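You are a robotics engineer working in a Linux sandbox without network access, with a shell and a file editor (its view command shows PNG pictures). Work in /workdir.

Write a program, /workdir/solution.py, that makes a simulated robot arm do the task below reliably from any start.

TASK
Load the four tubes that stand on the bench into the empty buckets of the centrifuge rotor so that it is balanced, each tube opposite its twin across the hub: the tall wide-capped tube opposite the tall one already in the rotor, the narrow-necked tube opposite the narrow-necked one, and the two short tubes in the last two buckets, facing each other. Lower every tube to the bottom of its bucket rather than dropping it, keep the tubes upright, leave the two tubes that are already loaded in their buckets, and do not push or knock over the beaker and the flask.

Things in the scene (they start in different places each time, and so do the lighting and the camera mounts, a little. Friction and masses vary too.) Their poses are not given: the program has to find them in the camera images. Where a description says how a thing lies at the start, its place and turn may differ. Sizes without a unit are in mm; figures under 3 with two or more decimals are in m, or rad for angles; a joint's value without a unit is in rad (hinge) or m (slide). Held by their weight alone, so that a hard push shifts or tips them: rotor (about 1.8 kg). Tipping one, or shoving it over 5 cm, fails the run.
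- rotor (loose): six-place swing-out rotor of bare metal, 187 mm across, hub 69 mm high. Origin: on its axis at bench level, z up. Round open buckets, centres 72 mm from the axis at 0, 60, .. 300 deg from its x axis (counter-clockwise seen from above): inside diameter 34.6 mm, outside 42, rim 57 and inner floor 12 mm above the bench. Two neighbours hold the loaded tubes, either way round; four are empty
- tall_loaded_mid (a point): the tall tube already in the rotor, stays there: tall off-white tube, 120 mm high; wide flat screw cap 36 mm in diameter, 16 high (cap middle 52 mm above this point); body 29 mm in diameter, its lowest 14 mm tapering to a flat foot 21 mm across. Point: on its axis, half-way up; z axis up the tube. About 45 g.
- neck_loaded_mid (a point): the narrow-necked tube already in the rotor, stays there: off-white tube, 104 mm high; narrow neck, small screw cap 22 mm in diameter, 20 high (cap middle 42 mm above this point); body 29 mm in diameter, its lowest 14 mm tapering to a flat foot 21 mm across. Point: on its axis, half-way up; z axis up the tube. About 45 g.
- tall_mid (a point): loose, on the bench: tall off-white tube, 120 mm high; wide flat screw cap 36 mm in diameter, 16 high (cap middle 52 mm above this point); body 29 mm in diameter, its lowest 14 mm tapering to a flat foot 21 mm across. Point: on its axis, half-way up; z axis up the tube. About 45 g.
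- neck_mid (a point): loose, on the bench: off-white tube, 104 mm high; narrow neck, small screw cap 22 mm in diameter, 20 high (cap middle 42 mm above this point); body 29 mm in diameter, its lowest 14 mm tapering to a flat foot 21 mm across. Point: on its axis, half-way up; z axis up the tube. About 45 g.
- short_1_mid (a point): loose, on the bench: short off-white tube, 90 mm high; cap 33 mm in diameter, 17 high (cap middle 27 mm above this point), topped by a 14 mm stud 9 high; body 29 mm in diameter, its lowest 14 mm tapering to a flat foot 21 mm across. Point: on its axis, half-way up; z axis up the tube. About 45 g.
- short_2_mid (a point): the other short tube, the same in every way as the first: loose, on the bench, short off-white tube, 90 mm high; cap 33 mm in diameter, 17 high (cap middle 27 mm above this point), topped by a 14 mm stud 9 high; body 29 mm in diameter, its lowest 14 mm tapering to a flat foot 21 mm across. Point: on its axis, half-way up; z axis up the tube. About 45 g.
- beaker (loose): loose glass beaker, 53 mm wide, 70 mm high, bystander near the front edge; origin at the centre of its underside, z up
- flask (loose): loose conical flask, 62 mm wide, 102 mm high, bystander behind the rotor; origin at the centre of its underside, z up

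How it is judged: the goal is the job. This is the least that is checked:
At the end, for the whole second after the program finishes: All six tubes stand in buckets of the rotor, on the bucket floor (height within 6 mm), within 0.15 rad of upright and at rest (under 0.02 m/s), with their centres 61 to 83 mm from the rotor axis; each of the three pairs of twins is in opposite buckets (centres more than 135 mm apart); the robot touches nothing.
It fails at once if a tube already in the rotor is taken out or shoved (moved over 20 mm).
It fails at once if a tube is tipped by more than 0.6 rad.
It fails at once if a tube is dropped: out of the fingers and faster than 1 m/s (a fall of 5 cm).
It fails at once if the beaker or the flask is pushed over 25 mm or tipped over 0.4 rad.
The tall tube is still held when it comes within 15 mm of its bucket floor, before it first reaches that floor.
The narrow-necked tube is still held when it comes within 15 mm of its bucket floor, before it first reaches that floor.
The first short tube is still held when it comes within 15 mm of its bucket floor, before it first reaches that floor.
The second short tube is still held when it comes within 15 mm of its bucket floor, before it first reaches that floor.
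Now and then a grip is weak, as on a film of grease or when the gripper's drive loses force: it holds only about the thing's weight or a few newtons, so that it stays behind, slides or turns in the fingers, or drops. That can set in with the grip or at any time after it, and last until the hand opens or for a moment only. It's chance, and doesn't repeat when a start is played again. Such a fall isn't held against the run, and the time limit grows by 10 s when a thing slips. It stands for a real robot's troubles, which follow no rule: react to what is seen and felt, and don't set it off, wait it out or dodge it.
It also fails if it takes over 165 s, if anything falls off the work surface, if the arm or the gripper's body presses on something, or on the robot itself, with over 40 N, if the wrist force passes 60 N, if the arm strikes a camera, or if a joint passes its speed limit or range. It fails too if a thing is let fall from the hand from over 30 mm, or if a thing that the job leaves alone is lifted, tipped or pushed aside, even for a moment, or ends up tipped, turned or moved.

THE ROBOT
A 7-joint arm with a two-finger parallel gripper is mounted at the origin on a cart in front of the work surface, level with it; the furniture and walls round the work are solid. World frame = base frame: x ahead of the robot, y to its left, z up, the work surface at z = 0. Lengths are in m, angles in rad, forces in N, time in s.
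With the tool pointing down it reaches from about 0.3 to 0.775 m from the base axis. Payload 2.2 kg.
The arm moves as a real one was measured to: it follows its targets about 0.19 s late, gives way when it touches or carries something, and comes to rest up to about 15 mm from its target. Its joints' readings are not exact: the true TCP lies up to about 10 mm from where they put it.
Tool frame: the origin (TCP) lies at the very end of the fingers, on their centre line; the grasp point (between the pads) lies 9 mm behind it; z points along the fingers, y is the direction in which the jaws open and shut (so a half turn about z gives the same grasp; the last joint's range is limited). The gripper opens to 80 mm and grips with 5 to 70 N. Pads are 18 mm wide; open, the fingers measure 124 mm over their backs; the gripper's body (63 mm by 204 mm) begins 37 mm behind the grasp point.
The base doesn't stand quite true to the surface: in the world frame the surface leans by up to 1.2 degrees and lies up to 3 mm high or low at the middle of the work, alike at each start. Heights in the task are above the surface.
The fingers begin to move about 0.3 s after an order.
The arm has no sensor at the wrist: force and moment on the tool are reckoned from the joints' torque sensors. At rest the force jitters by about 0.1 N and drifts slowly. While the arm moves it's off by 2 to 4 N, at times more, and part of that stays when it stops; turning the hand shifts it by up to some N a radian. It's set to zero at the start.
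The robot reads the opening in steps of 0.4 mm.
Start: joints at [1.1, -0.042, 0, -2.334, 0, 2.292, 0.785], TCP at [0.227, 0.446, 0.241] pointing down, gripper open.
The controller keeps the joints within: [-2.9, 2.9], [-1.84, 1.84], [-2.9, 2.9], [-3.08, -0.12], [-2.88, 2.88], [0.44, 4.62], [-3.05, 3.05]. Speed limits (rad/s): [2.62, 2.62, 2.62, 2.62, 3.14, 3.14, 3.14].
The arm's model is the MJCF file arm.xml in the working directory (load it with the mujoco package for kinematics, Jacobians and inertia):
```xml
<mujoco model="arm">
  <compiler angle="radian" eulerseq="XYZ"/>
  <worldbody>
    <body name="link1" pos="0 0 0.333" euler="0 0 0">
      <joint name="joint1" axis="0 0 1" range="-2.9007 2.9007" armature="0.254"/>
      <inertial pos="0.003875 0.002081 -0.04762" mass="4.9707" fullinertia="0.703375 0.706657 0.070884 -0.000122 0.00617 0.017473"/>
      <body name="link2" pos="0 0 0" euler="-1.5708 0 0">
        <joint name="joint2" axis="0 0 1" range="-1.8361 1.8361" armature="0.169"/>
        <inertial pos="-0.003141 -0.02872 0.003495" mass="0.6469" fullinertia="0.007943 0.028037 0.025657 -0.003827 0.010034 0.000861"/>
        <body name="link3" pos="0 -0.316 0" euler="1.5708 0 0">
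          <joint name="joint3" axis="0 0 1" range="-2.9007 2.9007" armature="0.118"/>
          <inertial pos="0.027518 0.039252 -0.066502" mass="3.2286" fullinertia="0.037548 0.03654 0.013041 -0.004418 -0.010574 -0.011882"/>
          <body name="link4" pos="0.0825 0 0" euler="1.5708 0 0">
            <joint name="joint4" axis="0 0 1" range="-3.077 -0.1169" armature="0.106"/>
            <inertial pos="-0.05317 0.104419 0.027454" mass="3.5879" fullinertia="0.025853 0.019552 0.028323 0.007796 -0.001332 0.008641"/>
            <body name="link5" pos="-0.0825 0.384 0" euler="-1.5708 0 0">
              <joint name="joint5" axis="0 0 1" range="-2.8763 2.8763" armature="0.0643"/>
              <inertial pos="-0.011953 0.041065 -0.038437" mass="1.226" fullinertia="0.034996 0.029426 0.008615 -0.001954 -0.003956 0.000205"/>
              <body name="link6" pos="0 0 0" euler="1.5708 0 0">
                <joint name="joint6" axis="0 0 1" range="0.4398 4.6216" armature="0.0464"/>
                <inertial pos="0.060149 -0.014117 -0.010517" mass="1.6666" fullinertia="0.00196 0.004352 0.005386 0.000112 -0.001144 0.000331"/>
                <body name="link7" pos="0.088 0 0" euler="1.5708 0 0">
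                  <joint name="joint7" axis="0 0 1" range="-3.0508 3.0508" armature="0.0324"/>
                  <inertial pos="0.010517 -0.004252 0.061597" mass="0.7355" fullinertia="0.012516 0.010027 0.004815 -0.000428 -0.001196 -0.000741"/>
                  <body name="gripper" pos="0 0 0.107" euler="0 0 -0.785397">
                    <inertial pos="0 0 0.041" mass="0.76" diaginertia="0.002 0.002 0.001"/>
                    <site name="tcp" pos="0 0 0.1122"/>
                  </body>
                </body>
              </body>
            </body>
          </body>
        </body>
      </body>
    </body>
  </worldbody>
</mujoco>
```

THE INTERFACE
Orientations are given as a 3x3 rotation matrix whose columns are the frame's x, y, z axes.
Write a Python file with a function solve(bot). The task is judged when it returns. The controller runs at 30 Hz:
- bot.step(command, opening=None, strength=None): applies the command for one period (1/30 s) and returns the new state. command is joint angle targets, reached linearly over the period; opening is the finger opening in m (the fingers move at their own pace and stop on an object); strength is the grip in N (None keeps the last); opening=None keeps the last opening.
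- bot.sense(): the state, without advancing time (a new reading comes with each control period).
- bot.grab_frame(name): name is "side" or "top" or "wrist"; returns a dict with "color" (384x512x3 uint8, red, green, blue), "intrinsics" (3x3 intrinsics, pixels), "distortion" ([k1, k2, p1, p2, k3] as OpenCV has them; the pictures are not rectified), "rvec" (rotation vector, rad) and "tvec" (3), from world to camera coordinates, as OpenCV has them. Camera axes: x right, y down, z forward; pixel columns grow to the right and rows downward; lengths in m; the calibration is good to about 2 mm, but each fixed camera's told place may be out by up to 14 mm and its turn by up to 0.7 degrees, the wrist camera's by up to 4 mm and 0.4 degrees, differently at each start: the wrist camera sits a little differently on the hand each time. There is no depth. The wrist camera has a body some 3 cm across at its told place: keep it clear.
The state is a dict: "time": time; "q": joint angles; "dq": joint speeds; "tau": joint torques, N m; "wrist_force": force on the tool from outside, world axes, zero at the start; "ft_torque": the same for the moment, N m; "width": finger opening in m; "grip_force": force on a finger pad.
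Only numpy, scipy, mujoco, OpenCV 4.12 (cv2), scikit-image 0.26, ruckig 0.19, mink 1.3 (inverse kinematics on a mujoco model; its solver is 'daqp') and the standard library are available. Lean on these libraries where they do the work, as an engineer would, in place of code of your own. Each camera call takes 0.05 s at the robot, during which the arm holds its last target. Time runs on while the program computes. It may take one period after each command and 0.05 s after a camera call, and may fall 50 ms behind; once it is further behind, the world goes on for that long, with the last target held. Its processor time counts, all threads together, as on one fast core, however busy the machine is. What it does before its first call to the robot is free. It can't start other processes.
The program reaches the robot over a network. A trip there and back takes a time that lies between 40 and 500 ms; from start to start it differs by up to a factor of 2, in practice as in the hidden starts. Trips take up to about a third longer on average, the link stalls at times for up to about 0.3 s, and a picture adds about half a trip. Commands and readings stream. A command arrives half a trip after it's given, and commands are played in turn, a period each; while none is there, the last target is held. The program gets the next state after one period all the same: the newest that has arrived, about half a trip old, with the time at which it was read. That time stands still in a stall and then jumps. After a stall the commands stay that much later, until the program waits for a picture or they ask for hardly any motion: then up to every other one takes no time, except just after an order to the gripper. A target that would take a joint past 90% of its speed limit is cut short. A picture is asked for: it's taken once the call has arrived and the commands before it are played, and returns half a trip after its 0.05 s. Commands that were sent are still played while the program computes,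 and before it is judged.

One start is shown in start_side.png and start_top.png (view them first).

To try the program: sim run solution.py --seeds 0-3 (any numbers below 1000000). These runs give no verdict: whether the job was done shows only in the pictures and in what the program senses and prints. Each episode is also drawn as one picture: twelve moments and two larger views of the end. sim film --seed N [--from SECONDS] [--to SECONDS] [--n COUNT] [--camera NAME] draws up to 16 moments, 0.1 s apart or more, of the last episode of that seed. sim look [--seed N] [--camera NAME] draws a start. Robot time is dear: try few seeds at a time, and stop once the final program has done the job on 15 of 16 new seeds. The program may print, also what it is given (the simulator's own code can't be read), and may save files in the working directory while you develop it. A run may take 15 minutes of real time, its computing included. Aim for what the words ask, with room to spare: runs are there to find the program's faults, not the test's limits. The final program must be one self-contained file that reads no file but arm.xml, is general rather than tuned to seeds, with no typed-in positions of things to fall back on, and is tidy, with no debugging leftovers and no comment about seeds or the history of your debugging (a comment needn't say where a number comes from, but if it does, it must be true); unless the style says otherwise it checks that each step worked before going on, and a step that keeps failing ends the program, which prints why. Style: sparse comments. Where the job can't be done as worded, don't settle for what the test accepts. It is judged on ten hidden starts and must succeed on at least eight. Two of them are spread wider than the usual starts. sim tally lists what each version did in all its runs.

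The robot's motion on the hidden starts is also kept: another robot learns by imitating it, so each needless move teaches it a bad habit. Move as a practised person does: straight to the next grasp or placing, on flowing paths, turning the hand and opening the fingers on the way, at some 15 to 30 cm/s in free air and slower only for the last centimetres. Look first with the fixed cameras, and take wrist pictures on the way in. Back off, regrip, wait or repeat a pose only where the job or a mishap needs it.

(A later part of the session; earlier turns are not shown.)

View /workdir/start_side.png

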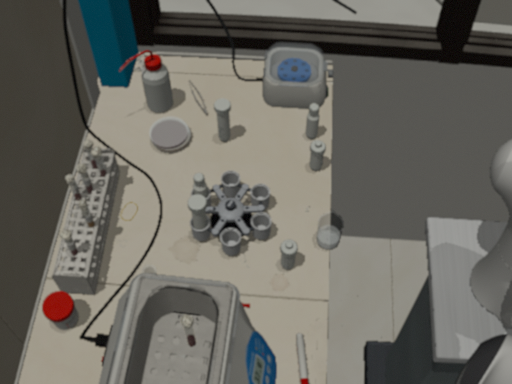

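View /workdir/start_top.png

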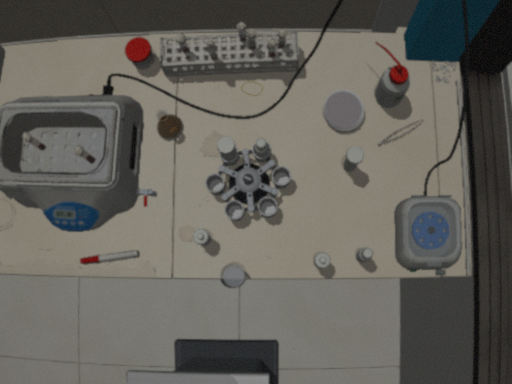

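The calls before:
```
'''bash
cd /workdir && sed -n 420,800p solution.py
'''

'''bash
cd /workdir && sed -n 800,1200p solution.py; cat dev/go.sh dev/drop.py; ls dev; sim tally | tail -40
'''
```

```text


def bucket_score(scene, views, index, kind):
    return sighting(views, scene.seated(index, kind), above=scene.hub[2] + BUCKET_LIP + 0.005)[1]


def find_loaded(scene, views):
    score = {(k, kind.name): bucket_score(scene, views, k, kind) for k in range(6) for kind in (TALL, NECK)}
    pairs = [(k, (k + step) % 6) for k in range(6) for step in (1, -1)]
    tall, neck = max(pairs, key=lambda pair: score[pair[0], TALL.name] + score[pair[1], NECK.name])
    scene.loaded = {tall: TALL, neck: NECK}
    scene.wanted = {k: scene.loaded.get((k + 3) % 6, SHORT) for k in range(6) if k not in scene.loaded}


def find_glassware(scene, top, side):
    """The beaker by its lip and the flask by its dark contents, as obstacles."""
    cells = BENCH_GRID.reshape(-1, 3)
    clear = distance_xy(cells, scene.hub) > 0.11
    for tube in scene.loose:
        clear &= distance_xy(cells, tube.grip_point) > 0.04
    lip, belly = circle(0.0265, 0.070, 0.006), circle(0.029, 0.012, 0.006, -1.0)
    lips = (top.sweep(lip.placed) + ndimage.maximum_filter(side.sweep(lip.placed), 3)).ravel() * (clear & (cells[:, 0] < 0.48))
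    flask = cells[np.argmax(top.sweep(belly.placed).ravel() * (clear & (cells[:, 0] > 0.56)))]
    found = [(*flask[:2], 0, 0, 0.034, 0.050), (*flask[:2], 0, 0, 0.020, 0.104)]
    if lips.max() > 0.6:
        found.append((*cells[lips.argmax(), :2], 0, 0, 0.032, 0.072))
    scene.glassware = np.array(found)


def find_standing(scene, views, kinds):
    """The most likely places for upright tubes of the given kinds, and their scores."""
    best = np.full(BENCH_GRID.shape[:2], -1.0)
    for kind in KINDS:
        top, side = (v.sweep(lambda c: tube_outline(kind, c + kind.grip * UP, EYE3, v.eye, 0.006)) for v in views)
        best = np.maximum(best, top + ndimage.maximum_filter(side, 3))
    best[distance_xy(BENCH_GRID, scene.hub) < 0.1] = -1
    best[gaps_to(BENCH_GRID, np.vstack([FURNITURE, scene.glassware])).min(-1) <= 0] = -1
    for tube in scene.standing():
        best[distance_xy(BENCH_GRID, tube.grip_point) < 0.04] = -1
    places = []
    for _ in range(len(kinds) + 3):
        peak = BENCH_GRID.reshape(-1, 3)[best.argmax()]
        best[distance_xy(BENCH_GRID, peak) < 0.045] = -1
        places.append({kind.name: sighting(views, Tube(kind, peak + kind.grip * UP), scene.loaded_tubes())
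                       for kind in KINDS})
    choice = max(itertools.permutations(places, len(kinds)),
                 key=lambda chosen: sum(place[kind.name][1] for place, kind in zip(chosen, kinds)))
    return [(Tube(kind, place[kind.name][0]), place[kind.name][1]) for place, kind in zip(choice, kinds)]


def find_lying(scene, views, kind):
    """The most likely place for a tube on its side, and its score."""
    top = views[0]

    def outline(tube):
        return tube_outline(kind, tube.grip_point, tube.turn, top.eye, 0.007)

    guesses = []
    for heading in np.radians(np.arange(0, 360, 8)):
        scores = top.sweep(lambda cell: outline(lying(kind, cell, heading)), tile=80)
        scores[distance_xy(BENCH_GRID, scene.hub) < 0.09] = -1
        guesses.append((scores.max(), BENCH_GRID.reshape(-1, 3)[scores.argmax()], heading))
    tubes = [lying(kind, cell, heading + nudge) for _, cell, heading in sorted(guesses, key=lambda g: -g[0])[:8]
             for nudge in (-0.05, 0, 0.05)]
    found = [sighting(views, tube, scene.loaded_tubes()) for tube in tubes]
    best = np.argmax([score for _, score in found])
    return Tube(kind, found[best][0], tubes[best].turn), found[best][1]


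def survey(top, side):
    scene = Scene(*find_rotor(top))
    side.eye = side.eye + scene.hub - find_rotor(side)[0]
    find_loaded(scene, (top, side))
    scene.loose = [tube for tube, _ in find_standing(scene, (top, side), list(scene.wanted.values()))]
    find_glassware(scene, top, side)
    return scene


# ---------------------------------------------------------------- clearance and paths
# A hand pose is (x, y, z, yaw, tilt about world x, tilt about world y); no tilt points straight down.

def hand_turn(pose):
    pose = np.asarray(pose)
    tilt = Rotation.from_rotvec(pose[..., [4, 5, 5]] * [1, 1, 0])
    return (tilt * Rotation.from_rotvec(pose[..., 3:4] * UP)).as_matrix() * [1, -1, -1]


def hand_pose(position, yaw):
    return np.r_[position, yaw, 0.0, 0.0]


def raised(pose, height):
    return pose + np.r_[height * UP, 0, 0, 0]


def slanted_pose(grip_point, yaw, slant):
    """The pads at the grip point, the fingers leaning by the slant towards the camera's side."""
    pose = np.r_[grip_point, yaw, slant * unit(yaw - np.pi / 2)[:2]]
    pose[:3] -= hand_turn(pose) @ (-GRASP_DEPTH * UP)
    return pose


def hand_points(opening, in_hand=None):
    """Points on the underside of the hand, its camera, the wrist and any held tube, in the tool frame."""
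    parts = [lattice(0.03, 0.1, 0, 0.0125) * [1.26, 1.02, 1] - 0.046 * UP,
             lattice(0.016, 0.016, 0, 0.016) + [0.067, -0.002, -0.077], circle(0.05, -0.112, 0.025).points]
    for depth, back in ((0, 0.014), (0.02, 0.016), (0.04, 0.022)):
        parts.append([(x, side * (opening / 2 + y), -depth) for x in (-0.01, 0.01) for y in (0, back) for side in (1, -1)])
    if in_hand is not None:
        parts += [circle(BODY_RADIUS, height, 0.01).placed(in_hand.foot, in_hand.turn).points for height in (0, 0.04)]
    return np.vstack(parts)


def gaps_to(points, obstacles):
    x, y, z = (points[..., k, None].astype(np.float32) for k in range(3))
    ox, oy, half_x, half_y, radius, top = obstacles.T.astype(np.float32)
    dx, dy = np.maximum(np.abs(x - ox) - half_x, 0), np.maximum(np.abs(y - oy) - half_y, 0)
    return np.maximum(np.sqrt(dx * dx + dy * dy) - radius, z - top)


def clearances(poses, points, obstacles):
    """Least gap between the hand and each obstacle, for each pose."""
    return gaps_to(points @ np.swapaxes(hand_turn(poses), 1, 2) + poses[:, None, :3], obstacles).min(1)


def arch(start, end, rise, points, obstacles):
    """The lowest curve that leaves straight up and keeps clear of everything on its way to the end pose."""
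    u = np.linspace(0, 1, 121)[:, None]
    needed = min(0.022, clearances(end[None], points, obstacles).min() - 0.002)
    for apex in max(start[2] + rise + 0.02 * (rise > 0), end[2]) + np.arange(0, 0.2, 0.02):
        first = raised(start, max(rise, 0.4 * (apex - start[2]) * (rise > 0)))
        second, third = raised(first, apex - first[2]), raised(end, apex - end[2])
        curve = (1 - u) ** 3 * first + 3 * u * (1 - u) ** 2 * second + 3 * u ** 2 * (1 - u) * third + u ** 3 * end
        gaps = clearances(curve[::6], points, obstacles)
        if (gaps >= np.minimum(needed, gaps[0] - 0.002)).all():
            break
    return np.vstack([start, curve])


def descent(start, end, lined_up):
    """Down to the end pose, having come into line with it within the first lined_up metres."""
    drop = np.linspace(0, 1, 101)[:, None]
    share = np.minimum(drop * max(start[2] - end[2], lined_up) / lined_up, 1)
    path = start + (1 - (1 - share) ** 2) * (end - start)
    path[:, 2] = start[2] + drop[:, 0] * (end[2] - start[2])
    return path


def timed(path, speed, end_speed=0.0, start_speed=0.0):
    """One pose per control period along the path, with limited acceleration and jerk."""
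    lengths = np.linalg.norm(np.diff(path, axis=0) * [1, 1, 1, TURN_RADIUS, TILT_RADIUS, TILT_RADIUS], axis=1)
    along = np.r_[0, np.cumsum(lengths + 1e-9)]
    request, profile = ruckig.InputParameter(1), ruckig.Trajectory(1)
    request.current_velocity, request.target_velocity = [start_speed], [end_speed]
    request.target_position = [along[-1]]
    request.max_velocity, request.max_acceleration, request.max_jerk = [speed], [0.8], [4.0]
    ruckig.Ruckig(1).calculate(request, profile)
    count = max(1, round(profile.duration / DT))
    reached = [profile.at_time(profile.duration * k / count)[0][0] for k in range(1, count + 1)]
    return np.stack([np.interp(reached, along, column) for column in path.T], 1)


def route(start, end, rise, points, obstacles, speed=FREE_SPEED):
    poses = timed(arch(start, end, rise, points, obstacles), speed)
    return ndimage.uniform_filter1d(np.vstack([start, poses, end, end]), 5, axis=0, mode="nearest")


Job = namedtuple("Job", "tube bucket pick_yaw place_yaw")
YAWS = np.radians(np.arange(-175, 215, 5))


def open_width(kind):
    return 2 * (kind.cap_radius + FINGER_GAP)


def yaw_costs(tube, obstacles):
    """For each yaw and obstacle, what gripping the tube there costs in risk, counted in seconds."""
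    poses = np.array([hand_pose(tube.grip_point - GRASP_DEPTH * UP, yaw) for yaw in YAWS])
    gaps = clearances(poses, hand_points(open_width(tube.kind)), obstacles)
    swing = YAWS - np.arctan2(tube.grip_point[1], tube.grip_point[0])
    beyond_range = np.abs(np.pi / 4 - swing) > 2.75
    return (np.maximum(0.024 - gaps, 0) / 0.009) ** 3 + 1e4 * beyond_range[:, None]


def plan(scene, pose):
    """The next job of the cheapest order in which the hand can do all that remain."""
    fixtures, slots = scene.fixtures(), list(scene.wanted)
    tubes = scene.standing()
    goals = [scene.seated(k, scene.wanted[k]) for k in slots]
    sites = tubes + goals
    obstacles = np.vstack([*(site.obstacle() for site in sites), fixtures])
    costs = [yaw_costs(site, obstacles) for site in sites]
    turning = np.abs(YAWS[:, None] - YAWS)

    def leg(length, turn):
        return np.hypot(length, TURN_RADIUS * turn) / FREE_SPEED + 0.15 * turn

    memo = {}

    def onward(site, present):
        """Cost for each yaw of the visit to a site and all that follows, and the site and yaw that come next."""
        if (site, present) not in memo:
            others = [*(present - {site}), *range(len(sites), len(obstacles))]
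            picking = site < len(tubes)
            after = present - {site} if picking else present | {site}
            options = following(site if picking else None, after)
            total, choice = np.zeros(len(YAWS)), None
            if options:
                table = np.hstack([leg(distance_xy(sites[site].grip_point, sites[k].grip_point), turning)
                                   + onward(k, after)[0] for k in options])
                total, choice = table.min(1), [(options[k // len(YAWS)], k % len(YAWS)) for k in table.argmin(1)]
            memo[site, present] = total + costs[site][:, others].max(1), choice
        return memo[site, present]

    def following(carried, present):
        if carried is None:
            return [k for k in present if k < len(tubes)]
        return [k for k in range(len(tubes), len(sites)) if k not in present and sites[k].kind is tubes[carried].kind]

    standing = frozenset(range(len(tubes)))
    table = np.array([leg(distance_xy(pose[:3], tube.grip_point), np.abs(YAWS - pose[3])) + onward(k, standing)[0]
                      for k, tube in enumerate(tubes)])
    if scene.doubt:
        # Until the first wrist picture, a tube could be mistaken for a twin that stands close by.
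        table += [[5.0 * sum(t.kind is tube.kind and distance_xy(t.grip_point, tube.grip_point) < 0.11 for t in tubes)]
                  for tube in tubes]
    first, yaw = np.unravel_index(table.argmin(), table.shape)
    goal, place_yaw = onward(int(first), standing)[1][yaw]
    return Job(tubes[first], slots[goal - len(tubes)], YAWS[yaw], YAWS[place_yaw])


Rescue = namedtuple("Rescue", "approach grip width swing put leave")


def side_grips(tube, obstacles):
    """Grips on a fallen tube as (pose, width, whether it can be stood up from there), the best first."""
    kind, heading = tube.kind, np.arctan2(tube.turn[1, 2], tube.turn[0, 2])
    options = []
    for height, slant, side in itertools.product((kind.grip, 0.048, 0.025), (0.75, 0.55, 0.95, 0, 0.3, -0.3, -0.65), (1, -1)):
        towards_palm = kind.height - height if slant > 0 else height
        if min(towards_palm, 0.05) * np.sin(abs(slant)) + 0.018 * np.cos(slant) < 0.034:
            yaw = (heading + np.pi * (side > 0) + 2.4) % (2 * np.pi) - 2.4
            on_cap = height == kind.grip
            options.append((slanted_pose(tube.at(height) + 0.002 * UP, yaw, side * slant),
                            2 * (kind.cap_radius if on_cap else BODY_RADIUS), on_cap and slant > 0.5))
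    room = clearances(np.array([option[0] for option in options]), hand_points(open_width(kind)), obstacles).min(1)
    merit = np.minimum(room, 0.015) + 0.008 * np.array([option[2] for option in options])
    return [options[k] for k in np.argsort(-merit, kind="stable") if room[k] > 0.002]


def awkwardness(poses):
    """How far slanted poses put the wrist from its most comfortable reach, and the last joint from its middle."""
    wrists = poses[:, :3] - 0.22 * hand_turn(poses)[:, :, 2]
    return np.abs(distance_xy(wrists, 0) - 0.58) + 0.1 * np.maximum(np.abs(poses[:, 3] - 0.5) - 1.5, 0)


def resting_poses(in_hand, grip, stand, bench_height, obstacles):
    """Hand poses that put the held tube down in the open, standing or as it lay, the handiest first."""
    kind = in_hand.kind
    cells = BENCH_GRID[24:78:6, 20:125:6].reshape(-1, 3)
    cells = cells[gaps_to(cells, obstacles).min(1) > 0.055]
    lay = in_hand.placed(grip[:3], hand_turn(grip))
    slant = np.arctan2(in_hand.turn[0, 2], -in_hand.turn[2, 2]) if stand else grip[4:] @ unit(grip[3] - np.pi / 2)[:2]
    height = bench_height + kind.grip if stand else lay.grip_point[2]
    yaws = YAWS[::6]
    poses = np.array([slanted_pose(np.zeros(3), yaw, slant) for yaw in yaws])
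    poses[:, :3] = height * UP - hand_turn(poses) @ in_hand.grip_point
    poses = (poses + np.c_[cells, 0 * cells][:, None]).reshape(-1, 6)
    room = clearances(poses, hand_points(open_width(kind), in_hand), obstacles).min(1)
    effort = distance_xy(poses[:, :3], grip[:3]) + TURN_RADIUS * np.abs(poses[:, 3] - grip[3])
    effort += 2 * awkwardness(poses)
    if not stand:
        caps = np.repeat(cells, len(yaws), 0) + height * UP
        axes = hand_turn(poses) @ in_hand.turn[:, 2]
        regrips = np.array([slanted_pose(cap, np.arctan2(-axis[1], -axis[0]), 0.75) for cap, axis in zip(caps, axes)])
        wrist = np.vstack([hand_points(open_width(kind)), circle(0.08, -0.2, 0.04).points])
        room = np.minimum(room, clearances(regrips, wrist, obstacles).min(1))
        effort += 4 * awkwardness(regrips)
    return poses[np.argsort(effort)][room[np.argsort(effort)] > 0.015]


def plan_rescue(arm, tube, scene):
    obstacles, points = scene.obstacles(), hand_points(open_width(tube.kind))
    with_bench = np.vstack([obstacles, BENCH])
    for grip, width, stand in side_grips(tube, obstacles):
        above = raised(grip, 0.05)
        approach = route(arm.pose, above, 0.0, points, obstacles, SLANT_SPEED)
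        way_in = np.vstack([approach, timed(np.array([above, grip]), NEAR_SPEED)])
        if not arm.has_room(way_in, with_bench):
            continue
        in_hand = tube.seen_in(grip[:3], hand_turn(grip))
        laden = hand_points(width, in_hand)
        for put in resting_poses(in_hand, grip, stand, scene.hub[2], obstacles)[:60:10]:
            swing = route(grip, raised(put, 0.03), tube.kind.grip, laden, obstacles, SLANT_SPEED)
            leave = route(put, hand_pose(np.r_[put[:2], 0.19], put[3]), 0.04, points, obstacles, SLANT_SPEED)
            if arm.has_room(np.vstack([way_in, swing, timed(np.array([swing[-1], put]), NEAR_SPEED), leave]), with_bench):
                return Rescue(approach, grip, width, swing, put, leave)
    raise Failure(f"the fallen {tube.kind.name} tube lies where the hand cannot get at it")


# ---------------------------------------------------------------- the arm

class Arm:
    """Streams hand poses to the soft, late servo, feeding its friction, damping and inertia forward."""

    JOINT_STIFFNESS = np.array([40, 30, 50, 25, 35, 25, 10.0])
    JOINT_DAMPING = np.array([4, 6, 5, 5, 3, 2, 1.0])
    HAND_STIFFNESS = np.array([400, 400, 400, 15, 15, 15.0])
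    HAND_DAMPING = np.array([37, 37, 37, 2, 2, 2.0])
    FRICTION = np.array([0.72, 0.8, 0.6, 0.6, 0.6, 0.92, 0.28])
    BIAS = np.array([-0.05, -1.4, 0, 1.3, 0, 0.18, -0.03])
    # Spheres round the forearm and wrist: body, centre, radius.
    BULK = [("link5", (0, 0, -0.22), 0.075), ("link5", (0, 0.08, -0.1), 0.06), ("link5", (0, 0.085, 0), 0.07),
            ("link6", (0, 0, 0), 0.075), ("link7", (0, 0, 0), 0.06), ("gripper", (0, 0, 0), 0.045)]

    def __init__(self, bot):
        self.model = mujoco.MjModel.from_xml_path("arm.xml")
        self.data = mujoco.MjData(self.model)
        self.configuration = mink.Configuration(self.model)
        self.reach = mink.FrameTask("tcp", "site", position_cost=1.0, orientation_cost=0.3)
        self.untwist = mink.PostureTask(self.model, cost=[0, 0, 0.004, 0, 0.007, 0, 0])
        self.untwist.set_target(np.zeros(7))
        self.bot, self.state = bot, bot.sense()
        self.configuration.update(self.state["q"])
        position, turn = self.measured()
        self.pose = hand_pose(position, np.arctan2(turn[1, 0], turn[0, 0]))
        self.start_afresh()
        self.lag = 15
        self.order = {}

    def forward(self, joints):
        self.data.qpos[:] = joints
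        mujoco.mj_kinematics(self.model, self.data)
        return self.data.site_xpos[0].copy(), self.data.site_xmat[0].reshape(3, 3).copy()

    def measured(self):
        return self.forward(self.state["q"])

    def solve(self, pose):
        target = mink.SE3.from_rotation_and_translation(mink.SO3.from_matrix(hand_turn(pose)), pose[:3])
        self.reach.set_target(target)
        for _ in range(2):
            self.configuration.integrate_inplace(
                mink.solve_ik(self.configuration, [self.reach, self.untwist], DT, "daqp", damping=1e-6), DT)
        return self.configuration.q.copy()

    def has_room(self, poses, obstacles):
        """Whether the joints can follow the poses, with the wrist and forearm clear of the obstacles."""
        fits, joints = True, self.joints
        low, high = self.model.jnt_range.T
        for pose in poses[::3]:
            before, joints = joints, self.solve(pose)
            missed = np.linalg.norm(self.forward(joints)[0] - pose[:3])
            centres = [self.data.body(name).xpos + self.data.body(name).xmat.reshape(3, 3) @ at for name, at, _ in self.BULK]
            gaps = gaps_to(np.array(centres), obstacles).min(1) - [radius for *_, radius in self.BULK]
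            fits = (missed < 0.002 and gaps.min() > 0
                    and np.minimum(joints - low, high - joints).min() > 0.12 and np.abs(joints - before).max() < 2.0 * 3 * DT)
            if not fits:
                break
        self.configuration.update(self.joints)
        return fits

    def off_course(self):
        """From the hand to the nearest of the poses it may be acting on, given the link's delay."""
        due = np.array(self.sent)[-self.lag - 6:-self.lag + 3, :3]
        position = self.measured()[0]
        spans = np.diff(due, axis=0)
        share = np.clip(((position - due[:-1]) * spans).sum(1) / ((spans ** 2).sum(1) + 1e-12), 0, 1)
        gaps = due[:-1] + share[:, None] * spans - position
        return gaps[np.linalg.norm(gaps, axis=1).argmin()]

    def step(self, pose, steer=0):
        self.trim = np.clip(self.trim + 1.1 * DT * np.clip(self.off_course(), -0.003, 0.003) * steer, -0.006, 0.006)
        joints = self.solve(pose)
        rate = (joints - self.joints) / DT
        self.sliding = np.clip(self.sliding + np.clip(rate * DT / 0.0006, -0.5, 0.5), -1, 1)
        self.data.qpos[:] = joints
        mujoco.mj_forward(self.model, self.data)
        jacobian, inertial = np.zeros((6, 7)), np.zeros(7)
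        mujoco.mj_jacSite(self.model, self.data, jacobian[:3], jacobian[3:], 0)
        mujoco.mj_mulM(self.model, self.data, inertial, np.clip((rate - self.rate) / DT, -6, 6))
```

```text
        mujoco.mj_mulM(self.model, self.data, inertial, np.clip((rate - self.rate) / DT, -6, 6))
        stiffness = np.diag(self.JOINT_STIFFNESS) + jacobian.T * self.HAND_STIFFNESS @ jacobian
        damping = np.diag(self.JOINT_DAMPING) + jacobian.T * self.HAND_DAMPING @ jacobian
        torque = self.FRICTION * self.sliding + self.BIAS + damping @ rate + 0.9 * inertial
        target = joints + np.linalg.solve(stiffness, torque) + np.linalg.pinv(jacobian)[:, :3] @ self.trim
        limits = self.model.jnt_range
        self.state = self.bot.step(np.clip(target, limits[:, 0] + 0.03, limits[:, 1] - 0.03), **self.order)
        self.pose, self.joints, self.rate, self.order = pose, joints, rate, {}
        self.sent.append(pose)

    def jaws(self, opening):
        self.order = {"opening": opening, "strength": GRIP_FORCE}

    def follow(self, poses, alarm=None, steer=0):
        """Returns False, having braked, if the alarm goes off on the way."""
        for i, pose in enumerate(poses):
            self.step(pose, steer)
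            if alarm and alarm():
                ahead = poses[i:]
                for k in np.cumsum(np.linspace(1, 0, 8)[1:]):
                    self.step(np.array([np.interp(k, np.arange(len(ahead)), c) for c in ahead.T]))
                return False
        return True

    def wait(self, seconds, until=None):
        for _ in range(round(seconds / DT)):
            if until and until():
                return True
            self.step(self.pose)
        return False

    def grab(self, camera):
        frame = self.bot.grab_frame(camera)
        self.state = self.bot.sense()
        self.start_afresh()
        return frame

    def start_afresh(self):
        """Go on from where the hand came to rest, so that friction is fought in the right direction."""
        self.pose = np.r_[self.measured()[0], self.pose[3:]]
        self.joints, self.rate, self.sliding, self.trim = self.solve(self.pose), np.zeros(7), np.zeros(7), np.zeros(3)
        self.sent = deque([self.pose] * 40, maxlen=40)


# ---------------------------------------------------------------- the job

class Loader:
    def __init__(self, bot):
        self.arm = arm = Arm(bot)
        wrist = arm.grab("wrist")
        began = arm.state["time"]
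        self.mount_wrist_camera(View(wrist, 1.5))
        top, side = arm.grab("top"), arm.grab("side")
        trip = ((arm.state["time"] - began) / 2 - 0.05) / 1.5
        arm.lag = int(np.clip(round(trip / DT) + 4, 5, 24))
        self.first_views = View(top, 4.0), View(side, 4.0)
        self.scene = survey(*self.first_views)
        self.home = arm.pose
        self.rise = 0.0
        self.held_width, self.slipped_at, self.wavered = None, None, False

    def mount_wrist_camera(self, view):
        """Learn how the camera really sits on the hand from where it sees the pads."""
        position, turn = self.arm.measured()
        self.told_eye, self.told_turn = (view.eye - position) @ turn, view.turn @ turn
        pads = pad_outline()
        shift, _ = view.search(pads.placed(position, turn), lattice(0.005, 0.005, 0.005, 0.001), 0.001)
        seen, _, matched = view.fit(pads.placed, position + shift, turn, [0.004] * 3 + [1e-5] * 3)
        self.mount_error = (seen - position) @ turn if matched > 0.5 else np.zeros(3)

    def look(self):
        """A wrist picture, with the hand's position and orientation when it was taken."""
        self.arm.wait(DT)
        view = View(self.arm.grab("wrist"), 1.5)
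        turn = view.turn.T @ self.told_turn
        position = view.eye - turn @ self.told_eye
        view.eye = view.eye - turn @ self.mount_error
        return view, position, turn

    def travel(self, end, opening, in_hand=None, alarm=None):
        poses = route(self.arm.pose, end, self.rise, hand_points(opening, in_hand), self.scene.obstacles())
        self.rise = 0.0
        return self.arm.follow(poses, alarm)

    def sight_tube(self, view, tube, reach):
        def outline_at(point, turn, step=0.0015):
            edges = tube_outline(tube.kind, point, turn, view.eye, step)
            return edges.where(view.in_frame(edges.points))

        point = tube.grip_point
        point = point + view.search(outline_at(point, tube.turn, 0.003), lattice(reach, reach, 0, 0.0016), 0.0016)[0]
        point = point + view.search(outline_at(point, tube.turn, 0.003), lattice(0.004, 0.004, 0.007, 0.001), 0.001, 12)[0]
        point, turn, matched = view.fit(outline_at, point, tube.turn, [0.005, 0.005, 0.0007, 0.005, 0.005, 0.05])
        return Tube(tube.kind, point, EYE3 if tube.upright else turn), matched

    def sight_rotor(self, view, held):
        """Correct the rotor's pose, searching more widely if it seems to have moved. Returns whether it was seen."""
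        scene = self.scene
        rims = rotor_outline(rim_outline(0.003))
        points = rims.placed(scene.hub, scene.rotor_turn).points
        seen = view.in_frame(points)
        for tube in [held, *scene.loaded_tubes()]:
            seen &= ~tube.hides(points, view.eye)
        rims = rims.where(seen)
        sparse = rims.where(slice(None, None, 3))
        for reach, angles in ((0.0135, [0.0]), (0.024, np.arange(-0.24, 0.25, 0.03))):
            turns = [rotation(angle * UP) @ scene.rotor_turn for angle in angles]
            shifts = lattice(reach, reach, 0.006 * (len(turns) == 1), 0.0015)
            (shift, _), turn = max(((view.search(sparse.placed(scene.hub, turn), shifts, 0.0015), turn) for turn in turns),
                                   key=lambda found: found[0][1])
            hub, turn, matched = view.fit(rims.placed, scene.hub + shift, turn, [0.005] * 3 + [0.008, 0.008, 0.02])
            if matched > 0.45:
                scene.hub, scene.rotor_turn = hub, turn
                for tube in scene.standing():
                    tube.grip_point[2] = hub[2] + tube.kind.grip
                return True
        return False

    def sight_held(self, view, expected, hand, in_doubt):
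        """The tube in the jaws. It may have slid or swung, but that takes strong evidence after a firm carry."""
        def outline_at(point, turn, step=0.0015):
            edges = tube_outline(expected.kind, point, turn, view.eye, step)
            return edges.where(view.in_frame(edges.points))

        slide, swing_toll, slide_toll = (0.021, 1.0, 12) if in_doubt else (0.009, 4.0, 25)
        shifts = (lattice(0.003, 0.0015, slide, 0.0015) + (0.015 - slide) * UP) @ hand.T
        options = []
        for swing in np.arange(-0.24, 0.25, 0.04):
            turn = rotation(swing * hand[:, 1]) @ expected.turn
            shift, score = view.search(outline_at(expected.grip_point, turn, 0.003), shifts, 0.0015, slide_toll)
            options.append((score - swing_toll * abs(swing), expected.grip_point + shift, turn))
        _, point, turn = max(options, key=lambda option: option[0])
        point, turn, matched = view.fit(outline_at, point, turn, [0.001, 0.001, 0.0005, 0.01, 0.005, 1e-5], axes=hand)
        return Tube(expected.kind, point, turn) if matched > 0.35 else expected

    def identify(self, view, tube):
        """Find the tube below the hand; the close view overrules the fixed cameras on its kind."""
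        scene = self.scene
        reach = max(0.022, 1.6 * scene.doubt)
        seen, matched = self.sight_tube(view, tube, reach)
        if matched < 0.68:
            for other in {t.kind.name: t for t in scene.loose if t.kind is not tube.kind}.values():
                rival, share = self.sight_tube(view, Tube(other.kind, tube.foot + other.kind.grip * UP), reach)
                if share > matched + 0.1:
                    seen, matched = rival, share
        if matched < 0.45:
            scene.loose.remove(tube)
            raise Mishap(f"the {tube.kind.name} tube is not under the hand")
        if seen.kind is not tube.kind:
            other = next(t for t in scene.loose if t.kind is seen.kind)
            other.kind, other.grip_point = tube.kind, other.foot + tube.kind.grip * UP
        scene.anchor(seen.foot - tube.foot)
        tube.kind, tube.grip_point = seen.kind, seen.grip_point

    def pushed_back(self, limit):
        start = self.arm.state["wrist_force"][2]
        return lambda: self.arm.state["wrist_force"][2] - start > limit

    def firm(self):
        return self.arm.state["grip_force"] > 0.9 * GRIP_FORCE

    def emptied(self):
        """Keeps watch on the grip; true once the tube has left it."""
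        self.wavered |= not self.firm()
        if self.slipped_at is None and self.arm.state["width"] < 0.016:
            self.slipped_at = self.arm.measured()[0]
        return self.slipped_at is not None

    def check_held(self, kind):
        if self.emptied():
            raise Slip(f"the {kind.name} tube slipped out of the fingers")

    def release(self, kind):
        arm = self.arm
        arm.jaws(open_width(kind))
        if not arm.wait(3.0, lambda: arm.state["width"] > min(self.held_width + 0.003, open_width(kind) - 0.002)):
            raise Failure("the gripper does not open")
        self.rise = kind.height - kind.grip + GRASP_DEPTH + 0.012

    def take(self, tube, path, width):
        """Go down the path and close on the tube, which is that wide there. Returns the tube in the tool frame."""
        arm, kind = self.arm, tube.kind
        poses = timed(path, NEAR_SPEED)
        self.rise = 0.035
        if not arm.follow(poses[:-6], self.pushed_back(8.0), steer=1):
            raise Mishap("the fingers met something on the way down")
        arm.jaws(0.0)
        arm.follow(poses[-6:], steer=1)
        closed = arm.wait(1.0 + arm.lag * DT, self.firm)
        self.held_width, self.slipped_at, self.wavered = arm.state["width"], None, False
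        found = abs(self.held_width - width) < 0.003
        if closed or not found:
            self.scene.loose.remove(tube)
        if not (closed and found):
            self.release(kind)
            raise Mishap(f"no firm grip on the {kind.name} tube")
        in_hand = tube.seen_in(*arm.measured())
        in_hand.grip_point[1] = 0.0
        return in_hand

    def pick(self, job):
        arm, tube = self.arm, job.tube
        arm.jaws(open_width(tube.kind))
        above = tube.foot + (tube.kind.height + 0.028 + self.scene.doubt) * UP
        self.travel(hand_pose(above, job.pick_yaw), open_width(tube.kind))
        planned = tube.kind
        self.identify(self.look()[0], tube)
        if tube.kind is not planned:
            raise Mishap(f"this is the {tube.kind.name} tube, not the {planned.name} one")
        end = hand_pose(tube.grip_point - GRASP_DEPTH * UP, job.pick_yaw)
        headroom = max(arm.pose[2] - tube.at(tube.kind.height)[2], 0.01)
        return self.take(tube, descent(arm.pose, end, headroom), 2 * tube.kind.cap_radius)

    def carry(self, end, in_hand):
        """Lift the tube and take it to the end pose. A grip that fades as the lift begins is made again."""
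        arm, start, rise = self.arm, self.arm.pose, self.rise

        def faded_at_once():
            return not self.firm() and arm.pose[2] < start[2] + 0.008

        for _ in range(ATTEMPTS):
            if self.travel(end, self.held_width, in_hand, lambda: self.emptied() or faded_at_once()):
                return
            self.check_held(in_hand.kind)
            print("The grip is weak: gripping again")
            arm.follow(timed(np.array([arm.pose, start]), BUCKET_SPEED))
            self.release(in_hand.kind)
            arm.jaws(0.0)
            arm.wait(1.0 + arm.lag * DT, self.firm)
            self.rise, self.wavered = rise, False
        raise Failure("the gripper keeps losing its force")

    def line_up(self, job, in_hand, in_doubt):
        """Look down the tube at the rotor. Returns the pose that seats the tube, if the rotor is seen."""
        scene = self.scene
        view, position, turn = self.look()
        self.check_held(in_hand.kind)
        expected = in_hand.placed(position, turn)
        if not self.sight_rotor(view, expected):
            return None
        view.erase(rim_outline(0.001).placed(scene.bucket(job.bucket) - BUCKET_FLOOR * UP).points)
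        in_hand = self.sight_held(view, expected, turn, in_doubt).seen_in(position, turn)
        end = hand_pose(np.zeros(3), job.place_yaw)
        lean = np.cross(hand_turn(end) @ in_hand.turn[:, 2], UP)
        if np.linalg.norm(lean) > 0.06:
            end[4:] = lean[:2]
        end[:3] = scene.bucket(job.bucket) - hand_turn(end) @ in_hand.foot
        return end

    def lower(self, end, kind):
        """Lower the tube until its foot stops the hand. Returns False if that happens too high up."""
        arm = self.arm
        near, past = raised(end, 0.004), raised(end, -0.004)
        poses = np.vstack([timed(descent(arm.pose, near, 0.018), BUCKET_SPEED, end_speed=TOUCH_SPEED),
                           timed(np.array([near, past]), TOUCH_SPEED, start_speed=TOUCH_SPEED)])
        pushed = self.pushed_back(6.0)

        def height():
            return arm.measured()[0][2] - end[2]

        def landed():
            return height() < 0.006 and np.abs(arm.state["dq"]).max() < 0.012

        arm.follow(poses, lambda: self.emptied() or pushed(), steer=SIDEWAYS)
        arm.wait((arm.lag + 8) * DT, lambda: self.emptied() or landed())
        self.check_held(kind)
        if height() < -0.003:
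            arm.follow(timed(np.array([arm.pose, raised(arm.pose, -0.004)]), TOUCH_SPEED))
        return height() < 0.006 and abs(arm.state["width"] - self.held_width) < 0.0025

    def place(self, job, in_hand):
        scene = self.scene
        for attempt in range(ATTEMPTS):
            above = scene.bucket(job.bucket) + (BUCKET_LIP - BUCKET_FLOOR + 0.024 + in_hand.foot[2]) * UP
            if attempt == 0:
                self.carry(hand_pose(above, job.place_yaw), in_hand)
            else:
                print("The tube is not in its bucket yet: lining it up again")
                self.rise = max(above[2] - self.arm.pose[2], 0.0)
                self.travel(hand_pose(above + 0.006 * attempt * UP, job.place_yaw), self.held_width, in_hand)
            end = self.line_up(job, in_hand, in_doubt=self.wavered != (attempt % 2 == 1))
            if end is not None and self.lower(end, in_hand.kind):
                self.release(in_hand.kind)
                scene.fill(job.bucket)
                return
        raise Failure(f"the {in_hand.kind.name} tube will not go into its bucket")

    # ------------------------------------------------------------ after a slip

    def after_slip(self, job):
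        """A tube that slipped at its own place or at its bucket is looked for there first."""
        arm, scene, kind = self.arm, self.scene, job.tube.kind
        arm.jaws(open_width(kind))
        if distance_xy(self.slipped_at, job.tube.grip_point) < 0.012:
            scene.loose.append(job.tube)
            self.rise = 0.0
            return
        self.rise = 0.03
        if distance_xy(self.slipped_at, scene.bucket(job.bucket)) < 0.02:
            seated = scene.seated(job.bucket, kind)
            self.travel(hand_pose(seated.grip_point + 0.09 * UP, arm.pose[3]), open_width(kind))
            seen, matched = self.sight_tube(self.look()[0], seated, 0.006)
            if matched > 0.4 and np.linalg.norm(seen.grip_point - seated.grip_point) < 0.009:
                scene.fill(job.bucket)

    def search(self):
        """Clear the fixed cameras' view and find again every tube that is still to be loaded."""
        arm, scene = self.arm, self.scene
        arm.jaws(0.08)
        self.travel(self.home, 0.08)
        views = View(arm.grab("top"), 4.0), View(arm.grab("side"), 4.0)
        for view in views:
            view.eye = view.eye + (scene.hub - find_rotor(view)[0]) * SIDEWAYS
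        scene.loose = [t for t in scene.standing() if sighting(views, t, scene.loaded_tubes())[1] > 0.55]
        missing = list(scene.wanted.values())
        for tube in scene.loose:
            missing.remove(tube.kind)
        for kind in missing:
            self.find_again(views, kind)

    def find_again(self, views, kind):
        scene = self.scene
        in_bucket, index = max((bucket_score(scene, views, k, kind), k) for k in scene.wanted)
        standing, standing_score = find_standing(scene, views, [kind])[0]
        changes = [view.without(before) for view, before in zip(views, self.first_views)]
        fallen, fallen_score = find_lying(scene, changes, kind)
        if in_bucket > max(0.7, standing_score):
            if scene.wanted[index] is not kind:
                raise Failure(f"the {kind.name} tube has fallen into another tube's bucket")
            scene.fill(index)
        elif standing_score > max(0.6, fallen_score + 0.2):
            scene.loose.append(standing)
        elif fallen_score > 0.28:
            scene.loose.append(fallen)
        else:
            raise Failure(f"the {kind.name} tube is nowhere on the open bench")

    def rescue(self, tube):
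        """Stand a fallen tube up or, where there is no room for that, lay it down in the open."""
        arm, scene, kind = self.arm, self.scene, tube.kind
        print(f"The {kind.name} tube has fallen over: picking it up")
        arm.jaws(open_width(kind))
        heading = np.arctan2(tube.turn[1, 2], tube.turn[0, 2])
        yaw = arm.pose[3] + (heading - arm.pose[3] + np.pi / 2) % np.pi - np.pi / 2
        under_middle = np.r_[tube.at(kind.height / 2)[:2], scene.hub[2]]
        self.travel(hand_pose(under_middle + 0.18 * UP, np.clip(yaw, -1.5, 2.5)), open_width(kind))
        view = self.look()[0]
        guesses = [lying(kind, under_middle, heading + flip + nudge) for flip in (0, np.pi) for nudge in (-0.1, 0, 0.1)]
        seen, matched = max((self.sight_tube(view, guess, 0.024) for guess in guesses), key=lambda found: found[1])
        scene.loose.remove(tube)
        if matched < 0.4:
            raise Mishap(f"the fallen {kind.name} tube is not under the hand")
        move = plan_rescue(arm, seen, scene)
        scene.loose.append(seen)
        arm.follow(move.approach)
        in_hand = self.take(seen, descent(arm.pose, move.grip, 0.01), move.width)
        arm.follow(move.swing, self.emptied)
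        self.check_held(kind)
        arm.follow(timed(descent(arm.pose, raised(move.put, -0.004), 0.01), 0.04), self.emptied, steer=SIDEWAYS)
        arm.wait(arm.lag * DT)
        self.check_held(kind)
        put = in_hand.placed(*arm.measured())
        self.release(kind)
        scene.loose.append(Tube(kind, put.grip_point) if put.upright else put)
        arm.follow(timed(np.array([arm.pose, move.put]), NEAR_SPEED))
        arm.follow(move.leave)
        self.rise = 0.0

    def run(self):
        scene, mishaps, rescues = self.scene, 0, 0
        while scene.wanted:
            job = None
            try:
                if len(scene.loose) < len(scene.wanted):
                    self.search()
                elif scene.standing():
                    job = plan(scene, self.arm.pose)
                    self.place(job, self.pick(job))
                    mishaps = 0
                else:
                    rescues += 1
                    if rescues > ATTEMPTS:
                        raise Failure("a fallen tube will not be stood up")
                    self.rescue(scene.loose[0])
            except Mishap as mishap:
                mishaps += 1
                if mishaps > ATTEMPTS:
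                    raise Failure(f"too many mishaps in a row, the last: {mishap}") from mishap
                print(f"Mishap: {mishap}")
                if job and isinstance(mishap, Slip):
                    self.after_slip(job)
        if self.rise:
            self.arm.follow(timed(np.array([self.arm.pose, raised(self.arm.pose, 0.08)]), FREE_SPEED))


def solve(bot):
    cv2.setNumThreads(1)
    try:
        Loader(bot).run()
    except Failure as failure:
        print("Stopped:", failure)
cd /workdir; cat solution.py $2 dev/rec_tail.py > dev/rec.py; sim run dev/rec.py --seeds $1 2>&1 | tee -a data/all.log


# test only: let go of the first tube part-way through its carry
_carry = Loader.carry
DROP_STEP = 22
def carry(self, end, in_hand, done=[]):
    if done: return _carry(self, end, in_hand)
    done.append(1); arm = self.arm; step = arm.step; n = [0]
    def st(*a, **k):
        n[0] += 1
        if n[0] == DROP_STEP - 9: arm.jaws(self.held_width + .006)
        if n[0] == DROP_STEP - 3: arm.jaws(0.0)
        step(*a, **k)
    arm.step = st
    try: _carry(self, end, in_hand)
    finally: del arm.step
Loader.carry = carry
cap.py
drop.py
dyn.py
dyn2.py
dyn3.py
fr.py
geo.py
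go.sh
hover.py
mont.py
plot.py
rec.py
rec_tail.py
replay.py
show.py
t1.py
t10.py
t11.py
t12.py
t2.py
t3.py
t4.py
t5.py
t6.py
t7.py
t8.py
t9.py
t9b.py
tri.py
vis.py
version 1, dev/cap.py: 16 runs, on seeds 0-15; peak wrist force 0 N, highest fall 0 mm, largest shift of a thing to be left alone 0 mm
version 2, dev/hover.py: 1 runs, on seeds 2; peak wrist force 1 N, highest fall 0 mm, largest shift of a thing to be left alone 0 mm
version 3, dev/rec.py: 1 runs, on seeds 2; peak wrist force 10 N, highest fall 0 mm, largest shift of a thing to be left alone 0 mm
version 4, dev/rec.py: 4 runs, on seeds 4-7; peak wrist force 5 N, highest fall 0 mm, largest shift of a thing to be left alone 0 mm
version 5, dev/rec.py: 6 runs, on seeds 8-13; peak wrist force 5 N, highest fall 0 mm, largest shift of a thing to be left alone 0 mm
version 6, dev/rec.py: 2 runs, on seeds 14-15; peak wrist force 4 N, highest fall 74 mm, largest shift of a thing to be left alone 0 mm
version 7, dev/rec.py: 4 runs, on seeds 14-17; peak wrist force 15 N, highest fall 66 mm, largest shift of a thing to be left alone 54 mm
The program as it stands hasn't run.
```

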